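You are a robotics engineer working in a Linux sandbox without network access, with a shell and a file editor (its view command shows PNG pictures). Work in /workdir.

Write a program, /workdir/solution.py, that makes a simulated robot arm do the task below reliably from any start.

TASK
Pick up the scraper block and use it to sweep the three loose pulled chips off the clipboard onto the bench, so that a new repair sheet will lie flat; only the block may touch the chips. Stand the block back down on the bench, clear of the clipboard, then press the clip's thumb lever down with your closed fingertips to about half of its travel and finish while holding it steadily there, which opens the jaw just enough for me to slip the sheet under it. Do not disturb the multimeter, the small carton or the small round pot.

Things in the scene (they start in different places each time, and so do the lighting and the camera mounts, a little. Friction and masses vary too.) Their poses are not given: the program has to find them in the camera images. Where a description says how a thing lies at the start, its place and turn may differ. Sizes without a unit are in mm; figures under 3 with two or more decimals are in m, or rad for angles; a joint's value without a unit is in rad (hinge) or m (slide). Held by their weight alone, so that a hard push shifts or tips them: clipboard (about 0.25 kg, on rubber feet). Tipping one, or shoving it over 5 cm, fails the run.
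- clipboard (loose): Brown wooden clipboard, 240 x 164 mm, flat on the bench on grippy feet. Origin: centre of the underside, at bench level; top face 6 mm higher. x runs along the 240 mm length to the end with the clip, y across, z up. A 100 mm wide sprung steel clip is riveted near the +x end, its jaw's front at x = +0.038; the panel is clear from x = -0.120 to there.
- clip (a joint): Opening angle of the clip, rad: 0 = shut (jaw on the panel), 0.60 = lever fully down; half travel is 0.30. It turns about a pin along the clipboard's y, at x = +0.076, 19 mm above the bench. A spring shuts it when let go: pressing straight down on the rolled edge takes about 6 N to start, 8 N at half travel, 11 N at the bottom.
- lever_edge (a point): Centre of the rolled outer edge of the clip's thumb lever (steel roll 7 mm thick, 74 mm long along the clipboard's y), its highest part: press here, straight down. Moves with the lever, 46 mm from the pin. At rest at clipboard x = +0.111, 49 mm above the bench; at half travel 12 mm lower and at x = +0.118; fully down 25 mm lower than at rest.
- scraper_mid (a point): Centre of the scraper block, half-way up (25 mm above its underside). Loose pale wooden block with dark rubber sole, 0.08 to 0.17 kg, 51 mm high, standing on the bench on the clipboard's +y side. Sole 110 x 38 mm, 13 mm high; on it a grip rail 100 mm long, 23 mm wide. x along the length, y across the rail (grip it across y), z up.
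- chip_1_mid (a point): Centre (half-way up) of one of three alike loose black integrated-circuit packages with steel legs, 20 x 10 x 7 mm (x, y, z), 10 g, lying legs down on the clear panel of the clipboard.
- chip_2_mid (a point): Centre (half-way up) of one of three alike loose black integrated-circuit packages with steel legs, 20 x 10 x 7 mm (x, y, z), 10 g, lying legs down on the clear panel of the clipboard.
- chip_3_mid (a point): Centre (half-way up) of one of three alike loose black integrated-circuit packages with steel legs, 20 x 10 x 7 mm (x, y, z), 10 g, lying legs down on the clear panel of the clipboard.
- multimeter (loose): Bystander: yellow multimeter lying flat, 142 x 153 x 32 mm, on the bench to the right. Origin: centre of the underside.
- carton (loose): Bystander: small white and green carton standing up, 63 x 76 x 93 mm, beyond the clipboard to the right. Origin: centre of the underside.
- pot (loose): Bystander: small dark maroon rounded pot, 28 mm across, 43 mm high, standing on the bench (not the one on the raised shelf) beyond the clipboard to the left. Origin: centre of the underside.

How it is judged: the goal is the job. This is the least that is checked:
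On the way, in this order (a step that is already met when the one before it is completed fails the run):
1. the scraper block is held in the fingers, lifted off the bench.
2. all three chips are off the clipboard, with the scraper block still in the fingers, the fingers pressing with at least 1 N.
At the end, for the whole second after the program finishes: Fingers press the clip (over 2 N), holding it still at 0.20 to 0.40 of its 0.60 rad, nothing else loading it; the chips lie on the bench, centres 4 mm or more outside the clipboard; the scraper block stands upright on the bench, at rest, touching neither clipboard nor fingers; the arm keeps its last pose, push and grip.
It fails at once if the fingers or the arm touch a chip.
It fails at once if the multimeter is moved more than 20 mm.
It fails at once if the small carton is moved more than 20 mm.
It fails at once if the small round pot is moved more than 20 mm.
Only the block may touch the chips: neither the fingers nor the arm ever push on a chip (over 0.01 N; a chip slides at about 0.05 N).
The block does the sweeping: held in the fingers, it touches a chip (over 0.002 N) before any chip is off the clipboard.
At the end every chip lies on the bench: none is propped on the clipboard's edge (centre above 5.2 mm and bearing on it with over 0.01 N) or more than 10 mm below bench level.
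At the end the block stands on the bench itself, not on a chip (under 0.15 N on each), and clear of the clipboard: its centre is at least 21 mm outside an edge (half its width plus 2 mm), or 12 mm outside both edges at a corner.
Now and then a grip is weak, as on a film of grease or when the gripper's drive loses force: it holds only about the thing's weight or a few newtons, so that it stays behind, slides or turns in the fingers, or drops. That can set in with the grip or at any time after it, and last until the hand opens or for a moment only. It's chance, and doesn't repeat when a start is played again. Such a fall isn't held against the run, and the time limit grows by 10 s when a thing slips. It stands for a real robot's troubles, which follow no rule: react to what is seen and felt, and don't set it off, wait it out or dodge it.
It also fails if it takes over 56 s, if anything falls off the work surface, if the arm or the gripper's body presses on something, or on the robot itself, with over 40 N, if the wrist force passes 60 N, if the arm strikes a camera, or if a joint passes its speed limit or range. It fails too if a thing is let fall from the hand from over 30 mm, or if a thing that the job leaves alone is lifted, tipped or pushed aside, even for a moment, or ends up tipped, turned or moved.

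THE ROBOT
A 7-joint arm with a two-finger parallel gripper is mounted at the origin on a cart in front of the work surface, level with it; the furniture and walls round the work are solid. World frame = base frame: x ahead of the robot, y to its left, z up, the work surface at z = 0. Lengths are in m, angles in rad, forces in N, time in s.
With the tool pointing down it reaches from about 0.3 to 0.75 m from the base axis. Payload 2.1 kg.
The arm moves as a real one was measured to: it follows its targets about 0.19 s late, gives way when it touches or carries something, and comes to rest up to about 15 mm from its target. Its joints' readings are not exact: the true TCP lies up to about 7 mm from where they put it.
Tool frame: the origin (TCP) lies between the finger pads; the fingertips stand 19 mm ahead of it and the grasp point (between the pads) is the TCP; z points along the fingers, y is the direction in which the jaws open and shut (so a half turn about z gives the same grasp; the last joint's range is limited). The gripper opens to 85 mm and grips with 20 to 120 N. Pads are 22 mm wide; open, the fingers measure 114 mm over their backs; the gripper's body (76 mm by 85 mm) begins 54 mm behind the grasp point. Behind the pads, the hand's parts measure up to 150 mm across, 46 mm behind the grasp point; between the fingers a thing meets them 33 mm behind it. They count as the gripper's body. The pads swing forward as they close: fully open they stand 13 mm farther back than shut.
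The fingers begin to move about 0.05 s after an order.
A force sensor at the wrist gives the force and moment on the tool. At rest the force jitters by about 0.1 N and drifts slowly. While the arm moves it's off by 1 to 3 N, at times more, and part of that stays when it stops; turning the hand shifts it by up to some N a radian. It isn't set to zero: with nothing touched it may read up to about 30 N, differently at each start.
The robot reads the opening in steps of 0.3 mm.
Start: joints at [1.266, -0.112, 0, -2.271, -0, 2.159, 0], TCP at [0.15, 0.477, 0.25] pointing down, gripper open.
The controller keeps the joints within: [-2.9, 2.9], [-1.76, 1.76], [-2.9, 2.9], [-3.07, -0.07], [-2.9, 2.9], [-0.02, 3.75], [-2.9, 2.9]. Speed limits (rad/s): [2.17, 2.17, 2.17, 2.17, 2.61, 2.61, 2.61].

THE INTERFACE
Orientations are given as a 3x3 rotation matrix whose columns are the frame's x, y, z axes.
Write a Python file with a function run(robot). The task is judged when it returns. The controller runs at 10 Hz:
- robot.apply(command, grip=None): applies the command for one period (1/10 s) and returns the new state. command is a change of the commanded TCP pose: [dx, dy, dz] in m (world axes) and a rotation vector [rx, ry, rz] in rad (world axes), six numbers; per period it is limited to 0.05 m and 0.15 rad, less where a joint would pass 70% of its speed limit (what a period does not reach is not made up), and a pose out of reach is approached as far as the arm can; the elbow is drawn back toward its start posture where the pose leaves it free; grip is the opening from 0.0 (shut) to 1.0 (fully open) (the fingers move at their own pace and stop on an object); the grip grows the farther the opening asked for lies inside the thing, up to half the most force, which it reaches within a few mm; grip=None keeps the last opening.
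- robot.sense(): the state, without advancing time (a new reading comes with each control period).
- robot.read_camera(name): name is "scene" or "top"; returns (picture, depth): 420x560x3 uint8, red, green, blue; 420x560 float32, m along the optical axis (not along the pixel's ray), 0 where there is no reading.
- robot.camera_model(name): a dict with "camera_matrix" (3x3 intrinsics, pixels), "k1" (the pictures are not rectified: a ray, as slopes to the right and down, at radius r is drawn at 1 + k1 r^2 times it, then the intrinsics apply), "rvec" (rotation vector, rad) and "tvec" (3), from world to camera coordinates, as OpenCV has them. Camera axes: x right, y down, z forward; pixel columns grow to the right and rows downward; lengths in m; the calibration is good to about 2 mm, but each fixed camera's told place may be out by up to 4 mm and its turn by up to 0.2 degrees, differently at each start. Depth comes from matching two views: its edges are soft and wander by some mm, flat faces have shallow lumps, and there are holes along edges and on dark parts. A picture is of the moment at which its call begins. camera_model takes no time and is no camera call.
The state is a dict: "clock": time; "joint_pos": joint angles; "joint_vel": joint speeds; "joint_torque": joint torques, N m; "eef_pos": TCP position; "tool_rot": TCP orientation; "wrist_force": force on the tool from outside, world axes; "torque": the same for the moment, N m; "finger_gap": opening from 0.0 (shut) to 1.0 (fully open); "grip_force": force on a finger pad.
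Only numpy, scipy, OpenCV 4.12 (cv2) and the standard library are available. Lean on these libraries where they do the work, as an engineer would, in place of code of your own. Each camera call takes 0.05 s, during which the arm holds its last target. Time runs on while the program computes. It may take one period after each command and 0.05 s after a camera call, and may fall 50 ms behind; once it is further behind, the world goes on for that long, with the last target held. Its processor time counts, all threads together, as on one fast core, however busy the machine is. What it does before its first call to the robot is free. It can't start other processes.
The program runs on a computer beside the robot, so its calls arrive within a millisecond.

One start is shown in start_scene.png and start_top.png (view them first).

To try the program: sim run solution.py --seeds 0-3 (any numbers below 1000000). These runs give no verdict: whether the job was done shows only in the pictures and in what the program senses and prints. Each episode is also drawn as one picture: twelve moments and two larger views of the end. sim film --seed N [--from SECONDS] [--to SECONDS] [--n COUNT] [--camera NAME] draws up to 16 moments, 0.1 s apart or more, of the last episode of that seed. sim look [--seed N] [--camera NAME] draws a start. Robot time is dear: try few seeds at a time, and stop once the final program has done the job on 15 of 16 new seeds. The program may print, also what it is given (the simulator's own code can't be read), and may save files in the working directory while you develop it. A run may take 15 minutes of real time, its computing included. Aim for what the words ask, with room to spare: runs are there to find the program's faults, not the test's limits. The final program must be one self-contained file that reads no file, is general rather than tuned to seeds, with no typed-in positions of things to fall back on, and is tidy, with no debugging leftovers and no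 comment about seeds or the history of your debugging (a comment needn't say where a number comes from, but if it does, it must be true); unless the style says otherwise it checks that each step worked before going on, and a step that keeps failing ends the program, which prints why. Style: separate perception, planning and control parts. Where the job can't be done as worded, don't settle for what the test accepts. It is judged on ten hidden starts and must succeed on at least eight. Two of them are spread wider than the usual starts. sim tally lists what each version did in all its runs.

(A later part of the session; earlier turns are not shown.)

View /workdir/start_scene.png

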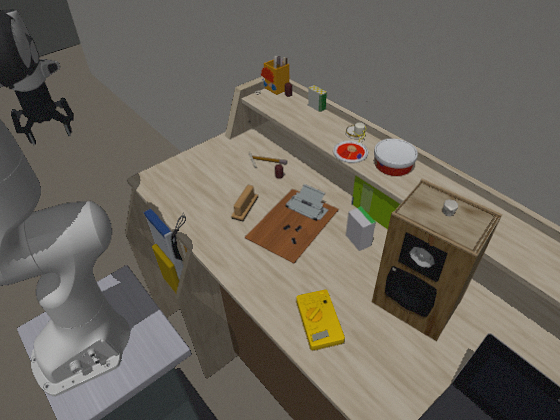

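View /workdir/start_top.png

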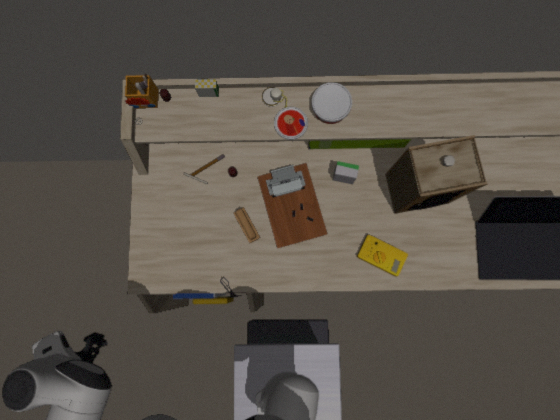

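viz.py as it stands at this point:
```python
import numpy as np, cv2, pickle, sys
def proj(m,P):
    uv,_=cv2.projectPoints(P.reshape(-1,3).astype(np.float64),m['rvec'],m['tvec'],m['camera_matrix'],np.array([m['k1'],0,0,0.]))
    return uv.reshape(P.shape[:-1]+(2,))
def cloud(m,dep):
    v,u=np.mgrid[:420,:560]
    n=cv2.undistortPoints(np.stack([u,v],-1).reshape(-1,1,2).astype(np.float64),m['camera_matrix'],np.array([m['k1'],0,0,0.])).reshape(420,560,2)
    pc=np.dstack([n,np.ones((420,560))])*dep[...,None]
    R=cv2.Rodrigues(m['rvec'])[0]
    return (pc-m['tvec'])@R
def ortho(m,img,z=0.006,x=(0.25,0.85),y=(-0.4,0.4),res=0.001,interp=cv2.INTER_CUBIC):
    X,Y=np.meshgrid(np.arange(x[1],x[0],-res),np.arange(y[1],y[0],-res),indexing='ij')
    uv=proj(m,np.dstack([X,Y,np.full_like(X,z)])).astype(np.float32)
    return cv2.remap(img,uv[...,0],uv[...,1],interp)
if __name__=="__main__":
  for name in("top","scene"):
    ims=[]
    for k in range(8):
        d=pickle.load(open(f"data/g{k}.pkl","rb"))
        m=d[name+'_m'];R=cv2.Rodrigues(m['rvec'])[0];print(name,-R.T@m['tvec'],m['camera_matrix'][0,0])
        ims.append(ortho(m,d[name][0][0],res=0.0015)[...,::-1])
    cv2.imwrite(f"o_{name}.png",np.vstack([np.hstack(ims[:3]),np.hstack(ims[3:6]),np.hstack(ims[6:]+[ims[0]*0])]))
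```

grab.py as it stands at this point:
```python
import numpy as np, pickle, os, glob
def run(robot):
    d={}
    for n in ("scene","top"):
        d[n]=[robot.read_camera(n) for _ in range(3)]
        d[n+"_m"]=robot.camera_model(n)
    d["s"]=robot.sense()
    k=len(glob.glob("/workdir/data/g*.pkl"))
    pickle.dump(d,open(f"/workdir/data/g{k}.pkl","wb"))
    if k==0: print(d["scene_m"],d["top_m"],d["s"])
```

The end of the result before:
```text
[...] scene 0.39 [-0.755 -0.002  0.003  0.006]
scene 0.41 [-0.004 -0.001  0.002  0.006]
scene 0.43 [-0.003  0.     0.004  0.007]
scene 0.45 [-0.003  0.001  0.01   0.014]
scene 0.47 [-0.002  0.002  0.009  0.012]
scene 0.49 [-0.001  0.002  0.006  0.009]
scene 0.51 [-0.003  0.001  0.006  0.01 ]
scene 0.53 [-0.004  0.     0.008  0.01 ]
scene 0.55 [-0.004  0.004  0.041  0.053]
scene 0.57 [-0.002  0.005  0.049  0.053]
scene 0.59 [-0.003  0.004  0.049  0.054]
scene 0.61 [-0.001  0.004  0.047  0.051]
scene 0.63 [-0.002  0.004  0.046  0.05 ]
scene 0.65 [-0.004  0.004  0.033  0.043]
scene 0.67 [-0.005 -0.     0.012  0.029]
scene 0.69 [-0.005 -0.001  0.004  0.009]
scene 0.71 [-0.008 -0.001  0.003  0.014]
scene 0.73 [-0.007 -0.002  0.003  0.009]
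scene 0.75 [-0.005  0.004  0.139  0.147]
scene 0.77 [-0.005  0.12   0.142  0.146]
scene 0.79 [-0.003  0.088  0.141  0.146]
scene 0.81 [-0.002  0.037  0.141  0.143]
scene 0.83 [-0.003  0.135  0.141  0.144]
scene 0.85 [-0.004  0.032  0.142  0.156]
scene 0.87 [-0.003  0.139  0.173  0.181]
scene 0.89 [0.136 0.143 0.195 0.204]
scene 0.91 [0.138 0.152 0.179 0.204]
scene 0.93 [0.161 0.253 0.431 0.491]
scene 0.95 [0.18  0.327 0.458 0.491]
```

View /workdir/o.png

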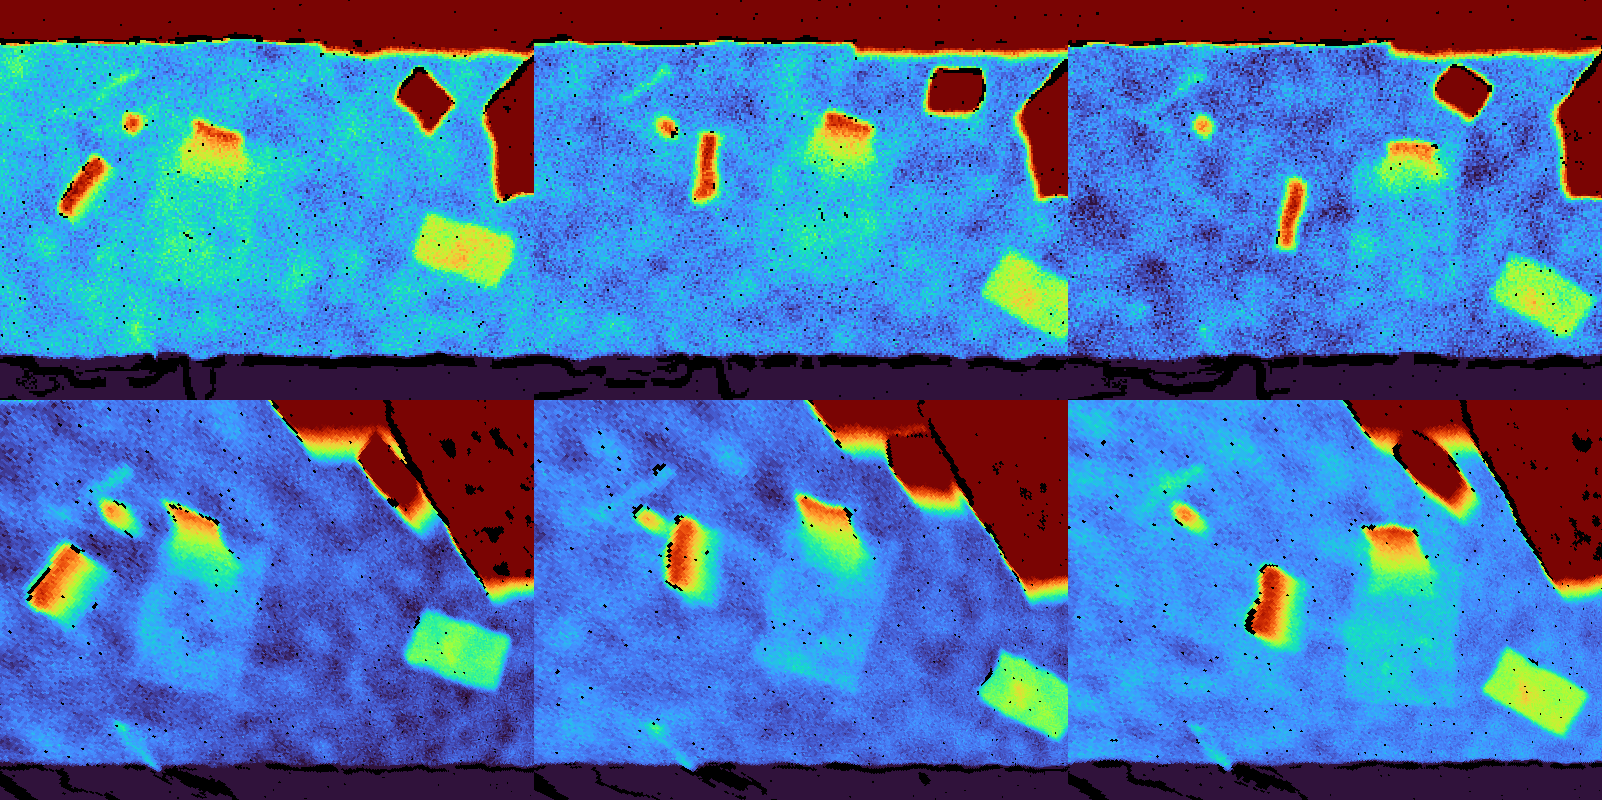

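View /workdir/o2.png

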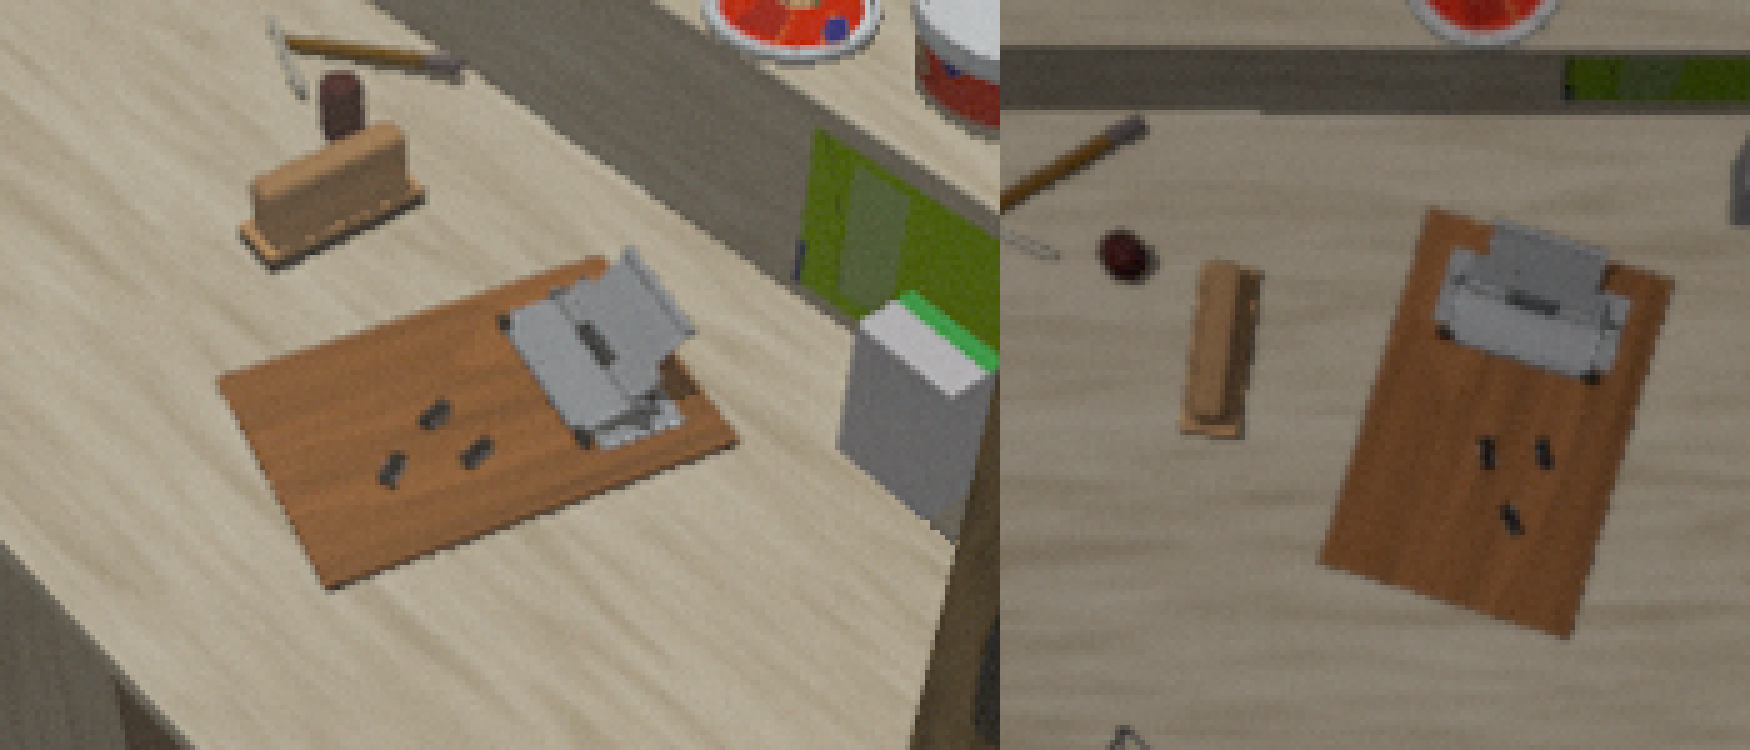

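```bash
cd /workdir; cat > col.py <<'E'
from viz import *
rows=[]
for name in("top","scene"):
  for f in (0,1):
    ims=[]
    for k in (0,4,5,6):
        d=pickle.load(open(f"data/g{k}.pkl","rb"))
        m=d[name+'_m']; im=d[name][0][0].astype(np.float32)
        r,g,b=im[...,0]+1,im[...,1]+1,im[...,2]+1
        F=[np.log(r/g),np.log(r/b)*.5][f]
        im=cv2.applyColorMap(np.clip((F+0.1)/0.9*255,0,255).astype(np.uint8),cv2.COLORMAP_TURBO)
        ims.append(ortho(m,im,res=0.0015,x=(.33,.75),y=(-.28,.35),interp=cv2.INTER_NEAREST))
    rows.append(np.hstack(ims))
cv2.imwrite("o.png",np.vstack(rows))
E
python3 col.py
```

View /workdir/o.png

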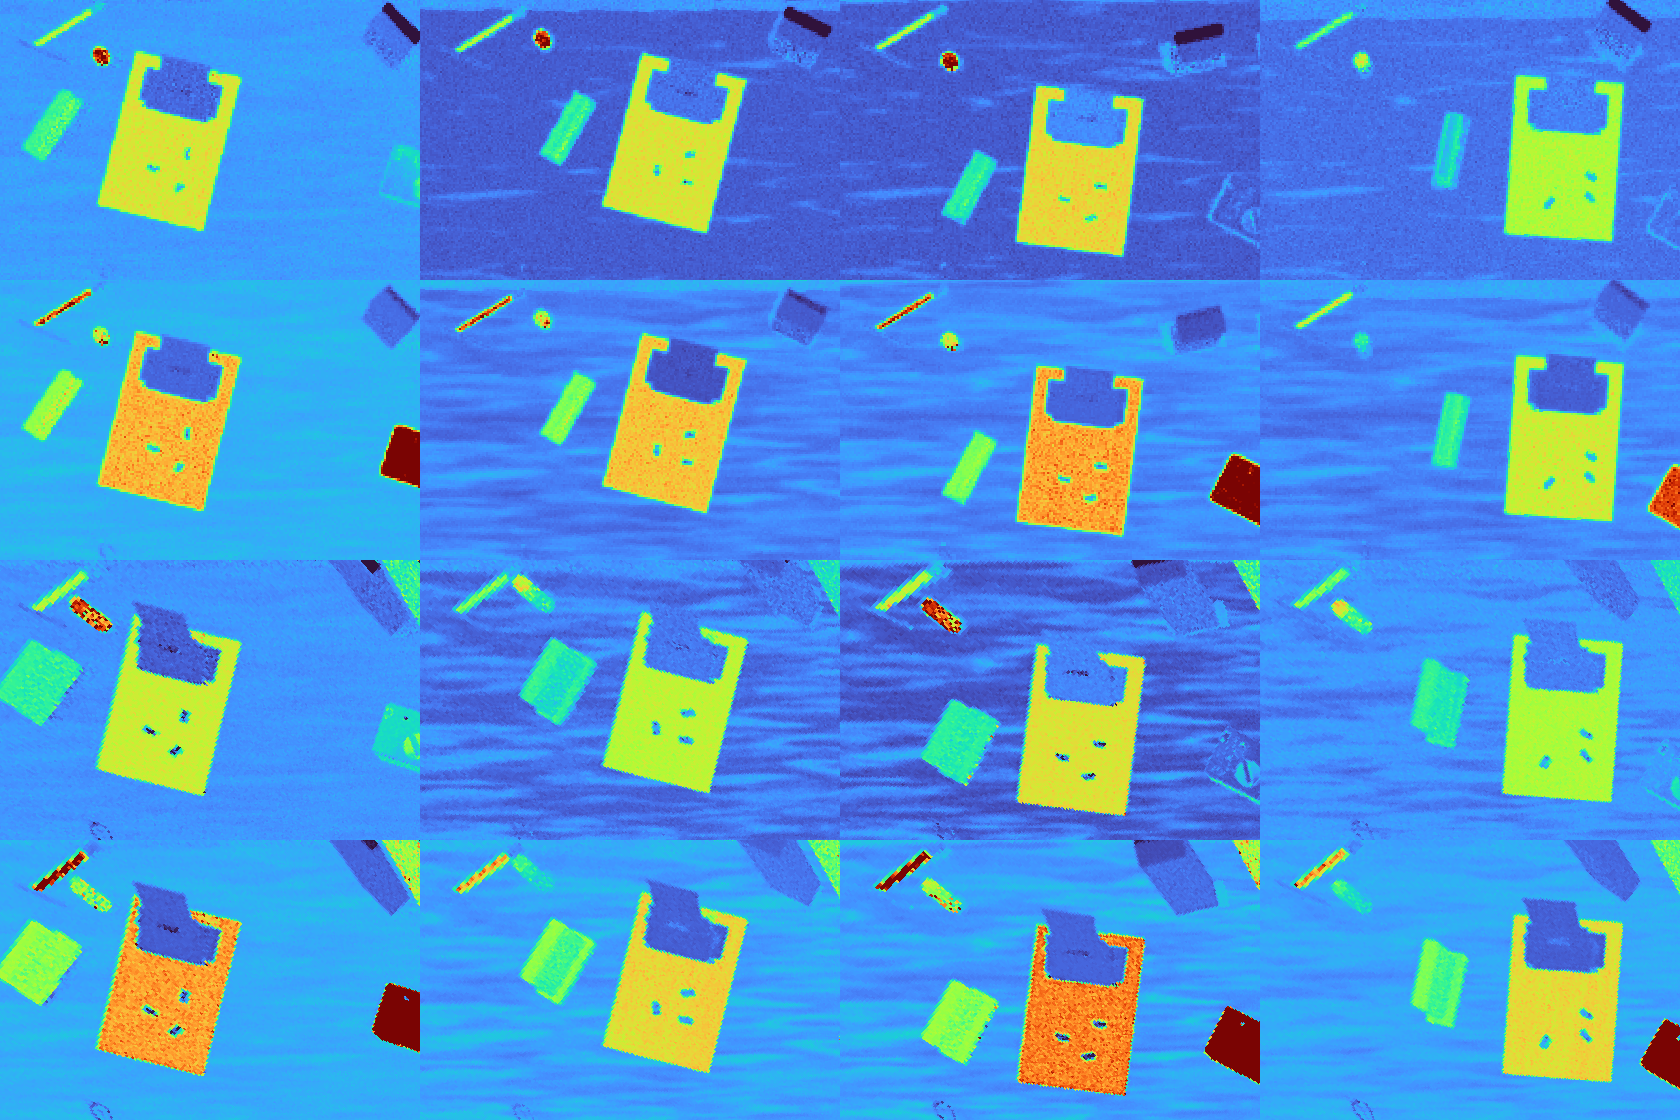

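```bash
cd /workdir; cat > per.py <<'E'
import cv2
import numpy as np
from scipy.optimize import least_squares, minimize
from scipy.spatial.transform import Rotation

cv2.setNumThreads(1)

# ---------------------------------------------------------------- known sizes
BOARD_HALF = np.array([0.120, 0.082])
BOARD_TOP = 0.006
JAW_X = 0.038
SOLE_HALF = np.array([0.055, 0.019])
SOLE_TOP = 0.013
RUBBER_TOP = 0.005
RAIL_HALF = np.array([0.050, 0.0115])
BLOCK_TOP = 0.051
UP = np.array([0.0, 0.0, 1.0])


class Failure(Exception):
    """A step could not be done; the message says why."""


class Pose:
    """A rigid frame: position p and rotation matrix R."""

    def __init__(self, p, R=np.eye(3)):
        self.p, self.R = np.array(p, float), np.array(R, float)

    @staticmethod
    def flat(x, y, yaw, z=0.0):
        return Pose([x, y, z], turn(UP * yaw))

    def __call__(self, points):
        return np.asarray(points, float) @ self.R.T + self.p

    def __matmul__(self, other):
        return Pose(self(other.p), self.R @ other.R)

    def inv(self):
        return Pose(-self.R.T @ self.p, self.R.T)

    def moved(self, shift):
        return Pose(self.p + shift, self.R)

    @property
    def yaw(self):
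        return np.arctan2(self.R[1, 0], self.R[0, 0])


def turn(rotvec):
    return Rotation.from_rotvec(rotvec).as_matrix()


def rotvec(R):
    return Rotation.from_matrix(R).as_rotvec()


def box(half, z0, z1):
    return np.array([[sx * half[0], sy * half[1], z] for sx in (-1, 1) for sy in (-1, 1) for z in (z0, z1)])


def grid(xs, ys, z):
    X, Y = np.meshgrid(xs, ys, indexing="ij")
    return np.dstack([X, Y, np.full_like(X, z)])


def outside(points, half):
    """Signed distance of points (in a rectangle's frame) from that rectangle."""
    d = np.abs(np.asarray(points)[..., :2]) - half
    return np.linalg.norm(np.maximum(d, 0), axis=-1) + np.minimum(d.max(axis=-1), 0)


def blobs(mask, min_area):
    """Boolean masks of the connected regions, largest first."""
    _, labels, stats, _ = cv2.connectedComponentsWithStats(mask.astype(np.uint8))
    areas = stats[1:, cv2.CC_STAT_AREA]
    return [labels == i + 1 for i in np.argsort(-areas) if areas[i] >= min_area]


def rectangle(points):
    """Centre, long-axis yaw (within a quarter turn of +x), length and width round 2D points."""
    centre, (a, b), angle = cv2.minAreaRect(points.astype(np.float32))
    yaw = np.radians(angle) + (np.pi / 2 if b > a else 0)
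    return np.array(centre), (yaw + np.pi / 2) % np.pi - np.pi / 2, max(a, b), min(a, b)


# ================================================================= PERCEPTION
class Camera:
    """One fixed camera: its geometry and its latest picture."""

    def __init__(self, robot, name):
        self.robot, self.name = robot, name
        model = robot.camera_model(name)
        self.K, self.k1 = np.asarray(model["camera_matrix"], float), float(model["k1"])
        self.from_world = Pose(np.ravel(model["tvec"]), turn(np.ravel(model["rvec"])))
        self.to_world = self.from_world.inv()
        pixels = np.mgrid[:420, :560][::-1].reshape(2, -1).T.astype(np.float32)
        slopes = cv2.undistortPoints(pixels[:, None], self.K, np.array([self.k1, 0, 0, 0]))
        rays = np.dstack([slopes.reshape(420, 560, 2), np.ones((420, 560))])
        self.rays = (rays @ self.to_world.R.T).astype(np.float32)
        self.z_bias = 0.0

    def shoot(self, count=1):
        shots = [self.robot.read_camera(self.name) for _ in range(count)]
        self.rgb = sum(picture.astype(np.float32) for picture, _ in shots) / count + 1
        self.depth = sum(d for _, d in shots) / np.maximum(sum((d > 0).astype(np.float32) for _, d in shots), 1)

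    def project(self, points):
        c = self.from_world(points)
        s = c[..., :2] / c[..., 2:]
        s = s * (1 + self.k1 * (s * s).sum(axis=-1, keepdims=True))
        return s * np.diag(self.K)[:2] + self.K[:2, 2]

    def sample(self, image, points):
        """Values of an image where a 2D array of world points is drawn."""
        uv = self.project(points).astype(np.float32)
        return cv2.remap(image, uv, None, cv2.INTER_LINEAR, borderMode=cv2.BORDER_REPLICATE)

    def cloud(self):
        """World point of every pixel; z is NaN where there is no depth."""
        points = self.rays * self.depth[..., None] + self.to_world.p.astype(np.float32)
        points[..., 2] = np.where(self.depth > 0, points[..., 2] - self.z_bias, np.nan)
        return points

    def level(self):
        """Learn the bench's apparent height and colour from the flat part of the view."""
        points = self.cloud()
        flat = (np.abs(points[..., 2]) < 0.015) & within_reach(points)
        self.z_bias += float(np.median(points[flat][:, 2]))
        self.bench_red = float(np.median(redness(self.rgb[flat])))


def redness(rgb):
    """log(red / green): unchanged by shade; bench < block < clipboard."""
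    return np.log(rgb[..., 0] / rgb[..., 1])


def within_reach(points):
    return (np.hypot(points[..., 0], points[..., 1]) < 0.85) & (points[..., 0] > 0.2)


def find_board(cam, guess=None):
    """Pose of the clipboard from the outline of its brown panel."""
    if guess is None:
        points = grid(np.arange(0.25, 0.85, 0.003), np.arange(-0.45, 0.45, 0.003), BOARD_TOP)
        red = redness(cam.sample(cam.rgb, points))
        for region in blobs(red > cam.bench_red + 0.3, 1500):
            centre, yaw, length, width = rectangle(points[region][:, :2])
            if abs(length - 0.24) < 0.03 and abs(width - 0.164) < 0.025:
                break
        else:
            raise Failure("the clipboard is not in view")
        cam.board_red = float(np.median(red[region]))
        guess = Pose.flat(*centre, yaw)
        if guess.inv()(points[region])[:, 0].mean() > 0:  # the clip hides wood at the +x end
            guess = Pose.flat(*centre, yaw + np.pi)
    ...
E
cat > t1.py <<'E'
exec(open('/workdir/per.py').read())
import pickle,time
class Fake:
    def __init__(s,k): s.d=pickle.load(open(f"/workdir/data/g{k}.pkl","rb")); s.i=0
    def camera_model(s,n): return s.d[n+'_m']
    def read_camera(s,n): s.i+=1; return s.d[n][s.i%3]
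E
python3 - <<'E'
exec(open('/workdir/t1.py').read())
ims=[]
for k in (1,3,7):
  c=Camera(Fake(k),'scene'); c.shoot(3); c.level()
  P=c.cloud(); m=(P[...,2]>.04)&(P[...,2]<.06)&(P[...,1]>.1)&(P[...,1]<.35)&(P[...,0]<.58)&(P[...,0]>.35)
  v,u=np.nonzero(m); u=int(np.median(u)); v=int(np.median(v))+5
  ims.append(cv2.resize(c.rgb[v-28:v+28,u-25:u+25,::-1].clip(0,255).astype(np.uint8),None,fx=10,fy=10,interpolation=cv2.INTER_NEAREST))
cv2.imwrite('/workdir/o.png',np.hstack(ims))
E
```

View /workdir/o.png

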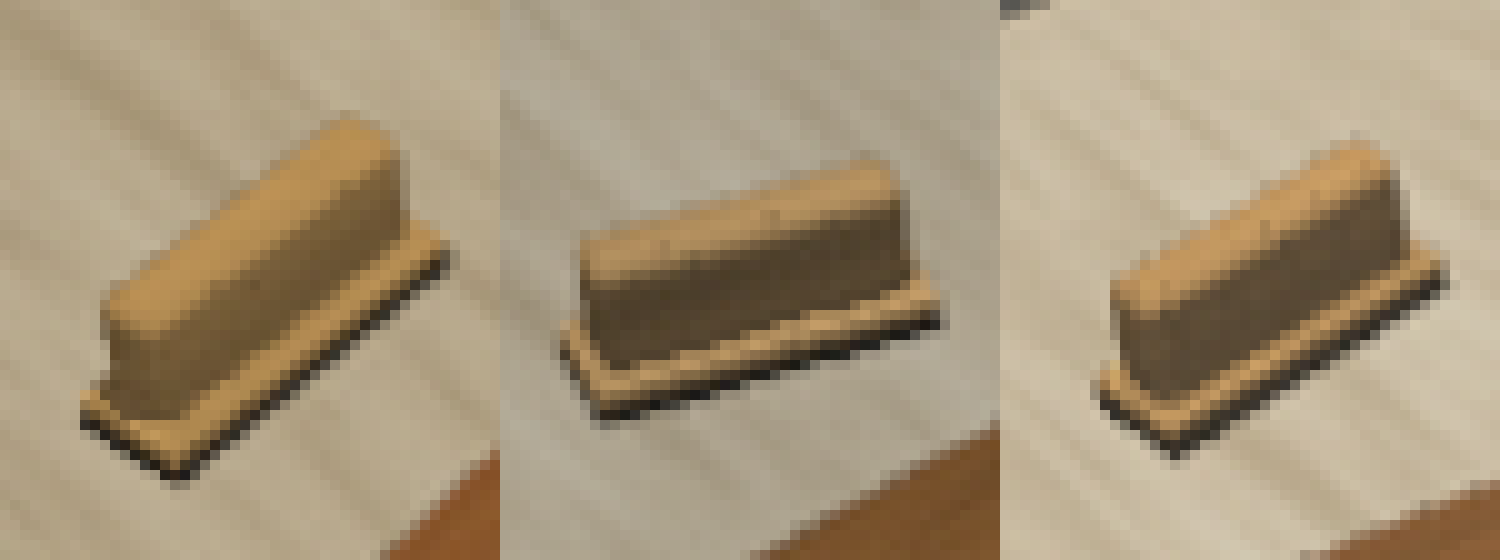

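```bash
cd /workdir; python3 - <<'E'
s=open('per.py').read()
s=s[:s.index("    ...\n")]+'''    for reach in (0.016, 0.008):
        edges = board_edge_points(cam, guess, reach)
        if len(edges) < 25:
            raise Failure("too little of the clipboard's edge is in view")
        fit = least_squares(lambda v: outside(Pose.flat(*v).inv()(edges), BOARD_HALF),
                            [*guess.p[:2], guess.yaw], loss="cauchy", f_scale=0.001, x_scale=[1, 1, 10])
        guess = Pose.flat(*fit.x)
    return guess


def board_edge_points(cam, board, reach):
    """Points where brown turns to bench colour, sought within `reach` across each expected edge."""
    starts, normals = [], []
    for axis in (0, 1):
        along = np.arange(-BOARD_HALF[1 - axis] + 0.01, BOARD_HALF[1 - axis] - 0.009, 0.006)
        for sign in (-1, 1):
            normal = sign * np.eye(3)[axis]
            starts += [normal * BOARD_HALF[axis] + a * np.eye(3)[1 - axis] + UP * BOARD_TOP for a in along]
            normals += [normal] * len(along)
    starts, normals = np.array(starts), np.array(normals)
    steps = np.linspace(-reach, reach, 24)
    rgb = cam.sample(cam.rgb, board(starts[:, None] + normals[:, None] * steps[:, None]))
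    inner, outer = rgb[:, :4].mean(axis=1), rgb[:, -4:].mean(axis=1)
    valid = (np.abs(redness(inner) - cam.board_red) < 0.12) & (np.abs(redness(outer) - cam.bench_red) < 0.1)
    brown = (rgb[..., 0] - rgb[..., 1] * np.exp(redness(outer))[:, None])[valid]
    share = (brown / brown[:, :4].mean(axis=1, keepdims=True)).mean(axis=1)
    return board(starts[valid] + normals[valid] * ((2 * share - 1) * reach)[:, None])


def find_chips(cam, board, margin=0.06):
    """Board-frame outline points of each dark, colourless patch on or beside the clear panel."""
    step = 0.0015
    points = grid(np.arange(-BOARD_HALF[0] - margin, JAW_X - 0.008, step),
                  np.arange(-BOARD_HALF[1] - margin, BOARD_HALF[1] + margin, step), 0.0)
    on_board = outside(points, BOARD_HALF) < 0
    points[..., 2] = 0.005 + BOARD_TOP * on_board
    rgb = cam.sample(cam.rgb, board(points))
    dark = (rgb[..., 0] < 0.62 * np.median(rgb[..., 0][on_board])) & (redness(rgb) < cam.board_red - 0.17)
    dark = cv2.morphologyEx(dark.astype(np.uint8), cv2.MORPH_CLOSE, np.ones((2, 2)))
    return [points[region][:, :2] for region in blobs(dark, 40e-6 / step ** 2)]


BLOCK_PARTS = [box(SOLE_HALF, RUBBER_TOP, SOLE_TOP),
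               np.vstack([box(RAIL_HALF, SOLE_TOP, BLOCK_TOP - 0.005), box(RAIL_HALF - 0.004, SOLE_TOP, BLOCK_TOP)])]


class BlockMatcher:
    """Scores poses of the block by how well its outline covers the wood-coloured pixels."""
    ZOOM, HALF = 4, 45

    def __init__(self, cam, near):
        self.cam = cam
        centre = cam.project(near(UP * BLOCK_TOP / 2))
        patch = cv2.getRectSubPix(cam.rgb, (2 * self.HALF + 1,) * 2, tuple(centre))
        self.corner = centre - self.HALF - 0.5
        red = redness(cv2.resize(patch, None, fx=self.ZOOM, fy=self.ZOOM, interpolation=cv2.INTER_LINEAR))
        levels = [cam.bench_red, cam.block_red, cam.board_red]
        self.wood = np.interp(red, levels, [-1, 1, -1]).astype(np.float32)

    def score(self, pose):
        """Sum of the wood measure within the outline, and the outline's area, in zoomed pixels."""
        mask = np.zeros(self.wood.shape, np.uint8)
        for part in BLOCK_PARTS:
            uv = (self.cam.project(pose(part)) - self.corner) * self.ZOOM - 0.5
            cv2.fillConvexPoly(mask, cv2.convexHull(np.rint(uv * 16).astype(np.int32)), 1, shift=4)
        area = cv2.countNonZero(mask)
        return cv2.mean(self.wood, mask)[0] * area, area


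def best_fit(matchers, pose_of, steps):
    """Parameters v for which pose_of(v) matches best, and the match's quality (-1 to 1)."""
    def cost(v):
        return -sum(m.score(pose_of(v * steps))[0] for m in matchers)
    n = len(steps)
    fit = minimize(cost, np.zeros(n), method="Nelder-Mead",
                   options=dict(initial_simplex=np.vstack([np.zeros(n), np.eye(n)]), xatol=0.05, fatol=20, maxfev=150))
    return fit.x * steps, -fit.fun / max(sum(m.score(pose_of(fit.x * steps))[1] for m in matchers), 1)


def find_block(cam):
    """Pose of the standing block: a long, narrow, wood-coloured ridge of the right height."""
    points = cam.cloud()
    red = cv2.blur(redness(cam.rgb), (3, 3))
    wood = np.abs(red - (cam.bench_red + cam.board_red) / 2) < 0.3 * (cam.board_red - cam.bench_red)
    ridge = wood & (np.abs(points[..., 2] - BLOCK_TOP + 0.005) < 0.016) & within_reach(points)
    for region in blobs(cv2.morphologyEx(ridge.astype(np.uint8), cv2.MORPH_CLOSE, np.ones((3, 3))), 80):
        region &= ridge
        centre, yaw, length, width = rectangle(points[region][:, :2])
        if 0.075 < length < 0.13 and width < 0.05:
            cam.block_red = float(np.median(red[region]))
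            return refine_block(cam, Pose.flat(*centre, yaw))
    raise Failure("no upright scraper block is in view")


def refine_block(cam, guess):
    def pose_of(v):
        return guess @ Pose.flat(*v)
    v, quality = best_fit([BlockMatcher(cam, guess)], pose_of, np.array([0.004, 0.004, 0.06]))
    return pose_of(v), quality
'''
open('per.py','w').write(s)
E
cat > t2.py <<'E'
exec(open('/workdir/t1.py').read())
np.set_printoptions(precision=1,suppress=True,linewidth=200)
for k in range(8):
  f=Fake(k)
  for n in('top','scene'):
    c=Camera(f,n); t=time.process_time(); c.shoot(2); c.level(); t1=time.process_time()
    b=find_board(c); t2=time.process_time(); ch=find_chips(c,b); t3=time.process_time(); bl,q=find_block(c); t4=time.process_time()
    print(k,n[:3],'zb%.1f'%(c.z_bias*1e3),b.p[:2]*1e3,'%.1f'%np.degrees(b.yaw),'blk',bl.p[:2]*1e3,b.inv()(bl.p)[:2]*1e3,'%.1f q%.2f'%(np.degrees(bl.yaw),q),[((x.mean(0)*1e3).round().tolist(),len(x)) for x in ch],np.diff([t,t1,t2,t3,t4])*1e3)
E
python3 t2.py
```

```text
0 top zb6.7 [539.5  96.7] -14.1 blk [562.4 270.4] [-20. 174.] -34.2 q0.74 [([-45.0, 13.0], 42), ([-64.0, -31.0], 41), ([-12.0, -30.0], 39), ([21.0, 140.0], 24)] [15.7 21.   6.5 26.5]
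Traceback (most recent call last):
  File "/workdir/t2.py", line 7, in <module>
    b=find_board(c); t2=time.process_time(); ch=find_chips(c,b); t3=time.process_time(); bl,q=find_block(c); t4=time.process_time()
                                                                                              ~~~~~~~~~~^^^
  File "<string>", line 249, in find_block
Failure: no upright scraper block is in view
```

```bash
cd /workdir; cat > t2.py <<'E'
exec(open('/workdir/t1.py').read())
np.set_printoptions(precision=1,suppress=True,linewidth=200)
for k in range(8):
  f=Fake(k)
  for n in('top','scene'):
    c=Camera(f,n); t=time.process_time(); c.shoot(2); c.level(); t1=time.process_time()
    b=find_board(c); t2=time.process_time(); ch=find_chips(c,b,0); t3=time.process_time(); 
    if n=='top': bl,q=find_block(c)
    else:
        c.block_red=float(np.median(redness(c.sample(c.rgb,bl(grid(np.linspace(-.035,.035,15),np.linspace(-.004,.004,3),.04))))))
        bl,q=refine_block(c,bl)
    t4=time.process_time()
    print(k,n[:3],'zb%.1f'%(c.z_bias*1e3),"%.2f %.2f %.2f"%(c.bench_red,c.block_red,c.board_red),b.p[:2]*1e3,'%.1f'%np.degrees(b.yaw),'blk',bl.p[:2]*1e3,b.inv()(bl.p)[:2]*1e3,'%.1f q%.2f'%(np.degrees(bl.yaw),q),[((x.mean(0)*1e3).round().tolist(),len(x)) for x in ch],np.diff([t,t1,t2,t3,t4])*1e3)
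E
python3 t2.py
```

```text
0 top zb6.7 0.08 0.25 0.42 [539.5  96.7] -14.1 blk [562.4 270.4] [-20. 174.] -34.2 q0.74 [([-45.0, 13.0], 42), ([-64.0, -31.0], 41), ([-12.0, -30.0], 39)] [16.4 21.1  3.6 24.1]
0 sce zb-3.2 0.07 0.24 0.40 [533.1  98.4] -14.0 blk [556.9 274.2] [-19.5 176.4] -34.3 q0.81 [([-11.0, -32.0], 86), ([-64.0, -31.0], 83), ([-45.0, 14.0], 62)] [15.5 20.9  3.2 12.4]
1 top zb-0.2 0.09 0.25 0.49 [513.5  -6.3] 15.4 blk [437.4 140.1] [-34.6 161.3] 11.1 q0.76 [([-23.0, -35.0], 47), ([-59.0, -43.0], 42), ([-52.0, 16.0], 31)] [16.2 18.2  3.  23.7]
1 sce zb-4.1 0.09 0.25 0.47 [516.5 -12.7] 15.5 blk [441.3 136.4] [-32.7 163.8] 13.5 q0.79 [([-23.0, -35.0], 78), ([-50.0, 16.0], 77), ([-57.0, -43.0], 63)] [14.2 17.7  3.1 11.5]
2 top zb3.9 0.08 0.27 0.43 [551.9 -37.6] -16.8 blk [594.9 139.1] [-10.  181.5] -6.3 q0.74 [([-58.0, -25.0], 49), ([-11.0, -32.0], 45), ([-21.0, 2.0], 38)] [14.  13.3  2.2 16.2]
Traceback (most recent call last):
  File "/workdir/t2.py", line 7, in <module>
    b=find_board(c); t2=time.process_time(); ch=find_chips(c,b,0); t3=time.process_time();
  File "<string>", line 153, in find_board
Failure: the clipboard is not in view
```

```bash
cd /workdir; python3 - <<'E'
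s=open('per.py').read()
s=s.replace("for region in blobs(red > cam.bench_red + 0.3, 1500):","for region in (r for lift in (0.25, 0.18, 0.32) for r in blobs(red > cam.bench_red + lift, 1500)):")
open('per.py','w').write(s)
E
python3 t2.py
cat > ex1.py <<'E'
exec(open('/workdir/per.py').read())
import pickle
def down(yaw): return turn(UP*yaw)@np.diag([1.,-1,-1])
def run(robot):
    L=[];pics={}
    top=Camera(robot,'top');top.shoot(2);top.level();b=find_board(top);bl,q=find_block(top);ch=find_chips(top,b,0)
    sc=Camera(robot,'scene');sc.shoot(2);sc.level();b2=find_board(sc)
    s=robot.sense(); cmd=Pose(s['eef_pos'],s['tool_rot']); tag=['']
    def step(T,grip=None):
        nonlocal cmd,s
        s=robot.apply(np.r_[T.p-cmd.p,rotvec(T.R@cmd.R.T)],grip); cmd=T
        L.append((tag[0],T.p,T.R,s))
    def move(T,dur,grip=None,wait=0):
        a=cmd;n=int(dur*10);rv=rotvec(T.R@a.R.T)
        for i in range(1,n+1):
            u=i/n;u=u*u*(3-2*u); step(Pose(a.p+u*(T.p-a.p),turn(rv*u)@a.R),grip)
        for i in range(wait): step(cmd,grip)
    def settle(T,n=12):
        for i in range(n): step(Pose(cmd.p+.25*(T.p-s['eef_pos']),turn(.25*rotvec(T.R@s['tool_rot'].T))@cmd.R))
    def pic(n): pics[n]=(robot.read_camera('scene'),robot.read_camera('top'),s)
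    def rel(d): return cmd.moved(np.array(d))
    T=Pose(bl.p+UP*.11,down(bl.yaw))
    tag[0]='go';move(T,2.5,.7,8);tag[0]='settle';settle(T);pic('above')
    tag[0]='down';move(rel([0,0,-.068]),1,None,5);settle(T.moved(-UP*.068),8)
    tag[0]='grip';move(cmd,.1,0.,10);pic('grip')
    tag[0]='lift';move(rel([0,0,.025]),.8,None,5);pic('lift')
    T=Pose(b([-.04,.055,.042+.025]),down(b.yaw))
    tag[0]='carry';move(T.moved(cmd.p-s['eef_pos']),1.5,None,3);settle(T,8);pic('carry')
    tag[0]='touch';f0=s['wrist_force'][2]
    while s['wrist_force'][2]-f0<6 and s['eef_pos'][2]>.03: step(rel([0,0,-.001]))
    move(cmd,.1,None,5);zc=s['eef_pos'][2];pic('touch')
    tag[0]='up'
    while s['eef_pos'][2]<zc+.002: step(rel([0,0,.0005]))
    move(cmd,.1,None,4)
    tag[0]='sweep';move(rel(b.R@[0,-.14,0]),3,None,5);pic('swept')
    tag[0]='back';move(rel([0,0,.02]),.6);move(Pose(bl.p+UP*.067+cmd.p-s['eef_pos'],down(bl.yaw)),2,None,3);pic('back')
    tag[0]='put';f0=s['wrist_force'][2]
    while s['wrist_force'][2]-f0<4 and s['eef_pos'][2]>.03: step(rel([0,0,-.002]))
    move(cmd,.1,.7,6);move(rel([0,0,.07]),.8)
    T=Pose(b([.113,0,.09]),down(b.yaw))
    tag[0]='tolever';move(T.moved(UP*.02),1.5,0.);move(T,.5,None,3);settle(T,10);pic('lever0')
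    tag[0]='press';f0=s['wrist_force'][2]
    while s['wrist_force'][2]-f0<12 and s['eef_pos'][2]>.054: step(rel([0,0,-.001]))
    move(cmd,.1,None,10);pic('lever1')
    pickle.dump((L,pics,{n:robot.camera_model(n) for n in('top','scene')},(b.p,b.R,b2.p,b2.R,bl.p,bl.R)),open('/workdir/data/ex_%d.pkl'%int(b.p[0]*1e4),'wb'))
    print(int(b.p[0]*1e4))
E
sim run ex1.py --seeds 0-1
```

```text
0 top zb6.7 0.08 0.25 0.42 [539.5  96.7] -14.1 blk [562.4 270.4] [-20. 174.] -34.2 q0.74 [([-45.0, 13.0], 42), ([-64.0, -31.0], 41), ([-12.0, -30.0], 39)] [12.6 14.   2.6 18.6]
0 sce zb-3.2 0.07 0.24 0.40 [533.1  98.4] -14.0 blk [556.9 274.2] [-19.5 176.4] -34.3 q0.81 [([-11.0, -32.0], 85), ([-64.0, -31.0], 83), ([-45.0, 14.0], 62)] [11.7 12.8  2.3  8.8]
1 top zb-0.2 0.09 0.25 0.49 [513.5  -6.3] 15.4 blk [437.4 140.1] [-34.6 161.3] 11.1 q0.76 [([-23.0, -35.0], 46), ([-59.0, -43.0], 42), ([-52.0, 16.0], 31)] [11.5 12.1  2.3 17.2]
1 sce zb-4.1 0.09 0.25 0.47 [516.5 -12.7] 15.5 blk [441.3 136.4] [-32.7 163.8] 13.5 q0.79 [([-23.0, -35.0], 78), ([-50.0, 16.0], 76), ([-57.0, -43.0], 62)] [12.7 12.4  2.3  8. ]
2 top zb3.9 0.08 0.27 0.43 [551.9 -37.6] -16.8 blk [594.9 139.1] [-10.  181.5] -6.3 q0.74 [([-58.0, -25.0], 48), ([-12.0, -32.0], 44), ([-21.0, 2.0], 38)] [11.7 13.2  2.5 17. ]
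2 sce zb-1.1 0.06 0.22 0.35 [547.9 -37.7] -17.0 blk [593.9 142. ] [ -8.5 185.4] -3.9 q0.68 [([-21.0, 2.0], 75), ([-12.0, -33.0], 64), ([-57.0, -24.0], 58)] [11.3 12.5  2.2  9.9]
3 top zb-0.5 0.08 0.23 0.42 [562.5  50.4] 3.0 blk [508.5 209.9] [-45.5 162.1] -12.8 q0.76 [([-54.0, -41.0], 43), ([-20.0, -31.0], 40), ([-47.0, 13.0], 36)] [10.6 12.9  2.2 22.9]
3 sce zb-2.2 0.06 0.21 0.38 [560.8  51.4] 2.9 blk [508.3 212.1] [-44.3 163.1] -11.9 q0.77 [([-46.0, 12.0], 71), ([-20.0, -31.0], 68), ([-53.0, -41.0], 60)] [18.9 21.6  2.7  8.3]
4 top zb-7.2 -0.00 0.24 0.43 [536.9 -30.8] -14.6 blk [557.4 128.8] [-20.4 159.6] -29.3 q0.68 [([-11.0, -25.0], 34), ([-51.0, -33.0], 30), ([-47.0, 16.0], 30)] [11.3 14.3  2.3 19.5]
4 sce zb1.8 0.04 0.23 0.39 [537.4 -32. ] -14.4 blk [558.6 129.5] [-19.5 161.8] -29.8 q0.65 [([-11.0, -25.0], 74), ([-52.0, -33.0], 72), ([-46.0, 15.0], 71)] [11.8 14.6  2.3  7.9]
5 top zb1.3 -0.00 0.23 0.45 [495.8  -9.2] -7.5 blk [468.7 155. ] [-48.4 159.2] -28.4 q0.65 [([-19.0, -34.0], 48), ([-68.0, -23.0], 41), ([-46.0, 18.0], 35)] [11.2 14.   2.3 16.8]
5 sce zb0.1 0.02 0.23 0.43 [496.1 -10.6] -7.4 blk [469.8 155.1] [-47.3 160.9] -28.5 q0.81 [([-68.0, -23.0], 70), ([-45.0, 19.0], 68), ([-19.0, -33.0], 63)] [10.6 12.9  2.2  9.7]
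6 top zb1.4 0.03 0.16 0.36 [ 513.2 -105.6] -4.2 blk [524.7  64.7] [ -1.1 170.7] -11.2 q0.53 [([-69.0, 19.0], 33), ([-55.0, -41.0], 28), ([-24.0, -40.0], 28)] [12.1 12.6  2.3 17. ]
6 sce zb3.0 0.07 0.23 0.36 [ 513.7 -102.9] -4.3 blk [526.4  68.7] [ -0.1 172. ] -10.7 q0.64 [([-68.0, 19.0], 66), ([-23.0, -39.0], 60), ([-55.0, -41.0], 52)] [10.3 12.6  2.1  8.4]
7 top zb1.8 0.07 0.26 0.45 [502.9  96.6] -9.4 blk [496.9 279.8] [-35.9 179.7] 5.0 q0.71 [([-12.0, -27.0], 57), ([-55.0, 10.0], 43), ([-53.0, -34.0], 40)] [10.  12.5  2.  15.3]
7 sce zb0.6 0.07 0.24 0.38 [498.1  93.7] -9.6 blk [494.3 279.8] [-34.7 182.9] 7.5 q0.59 [([-11.0, -28.0], 80), ([-53.0, -34.0], 79), ([-55.0, 9.0], 68)] [ 9.6 14.1  2.1 10.5]
seed 0: ran (41.1 s)
  peaks (forces smoothed over 0.04 s; joint_speed as a share of its limit): {'wrist_N': 10.55, 'joint_speed': 0.23}
  printed:
    5518
seed 1: ran (43.0 s)
  peaks (forces smoothed over 0.04 s; joint_speed as a share of its limit): {'wrist_N': 10.55, 'joint_speed': 0.28}
  printed:
    5135
seed 0 drawn, picture: /workdir/pics/film_10_0.png
seed 1 drawn, picture: /workdir/pics/film_10_1.png
2 run
```

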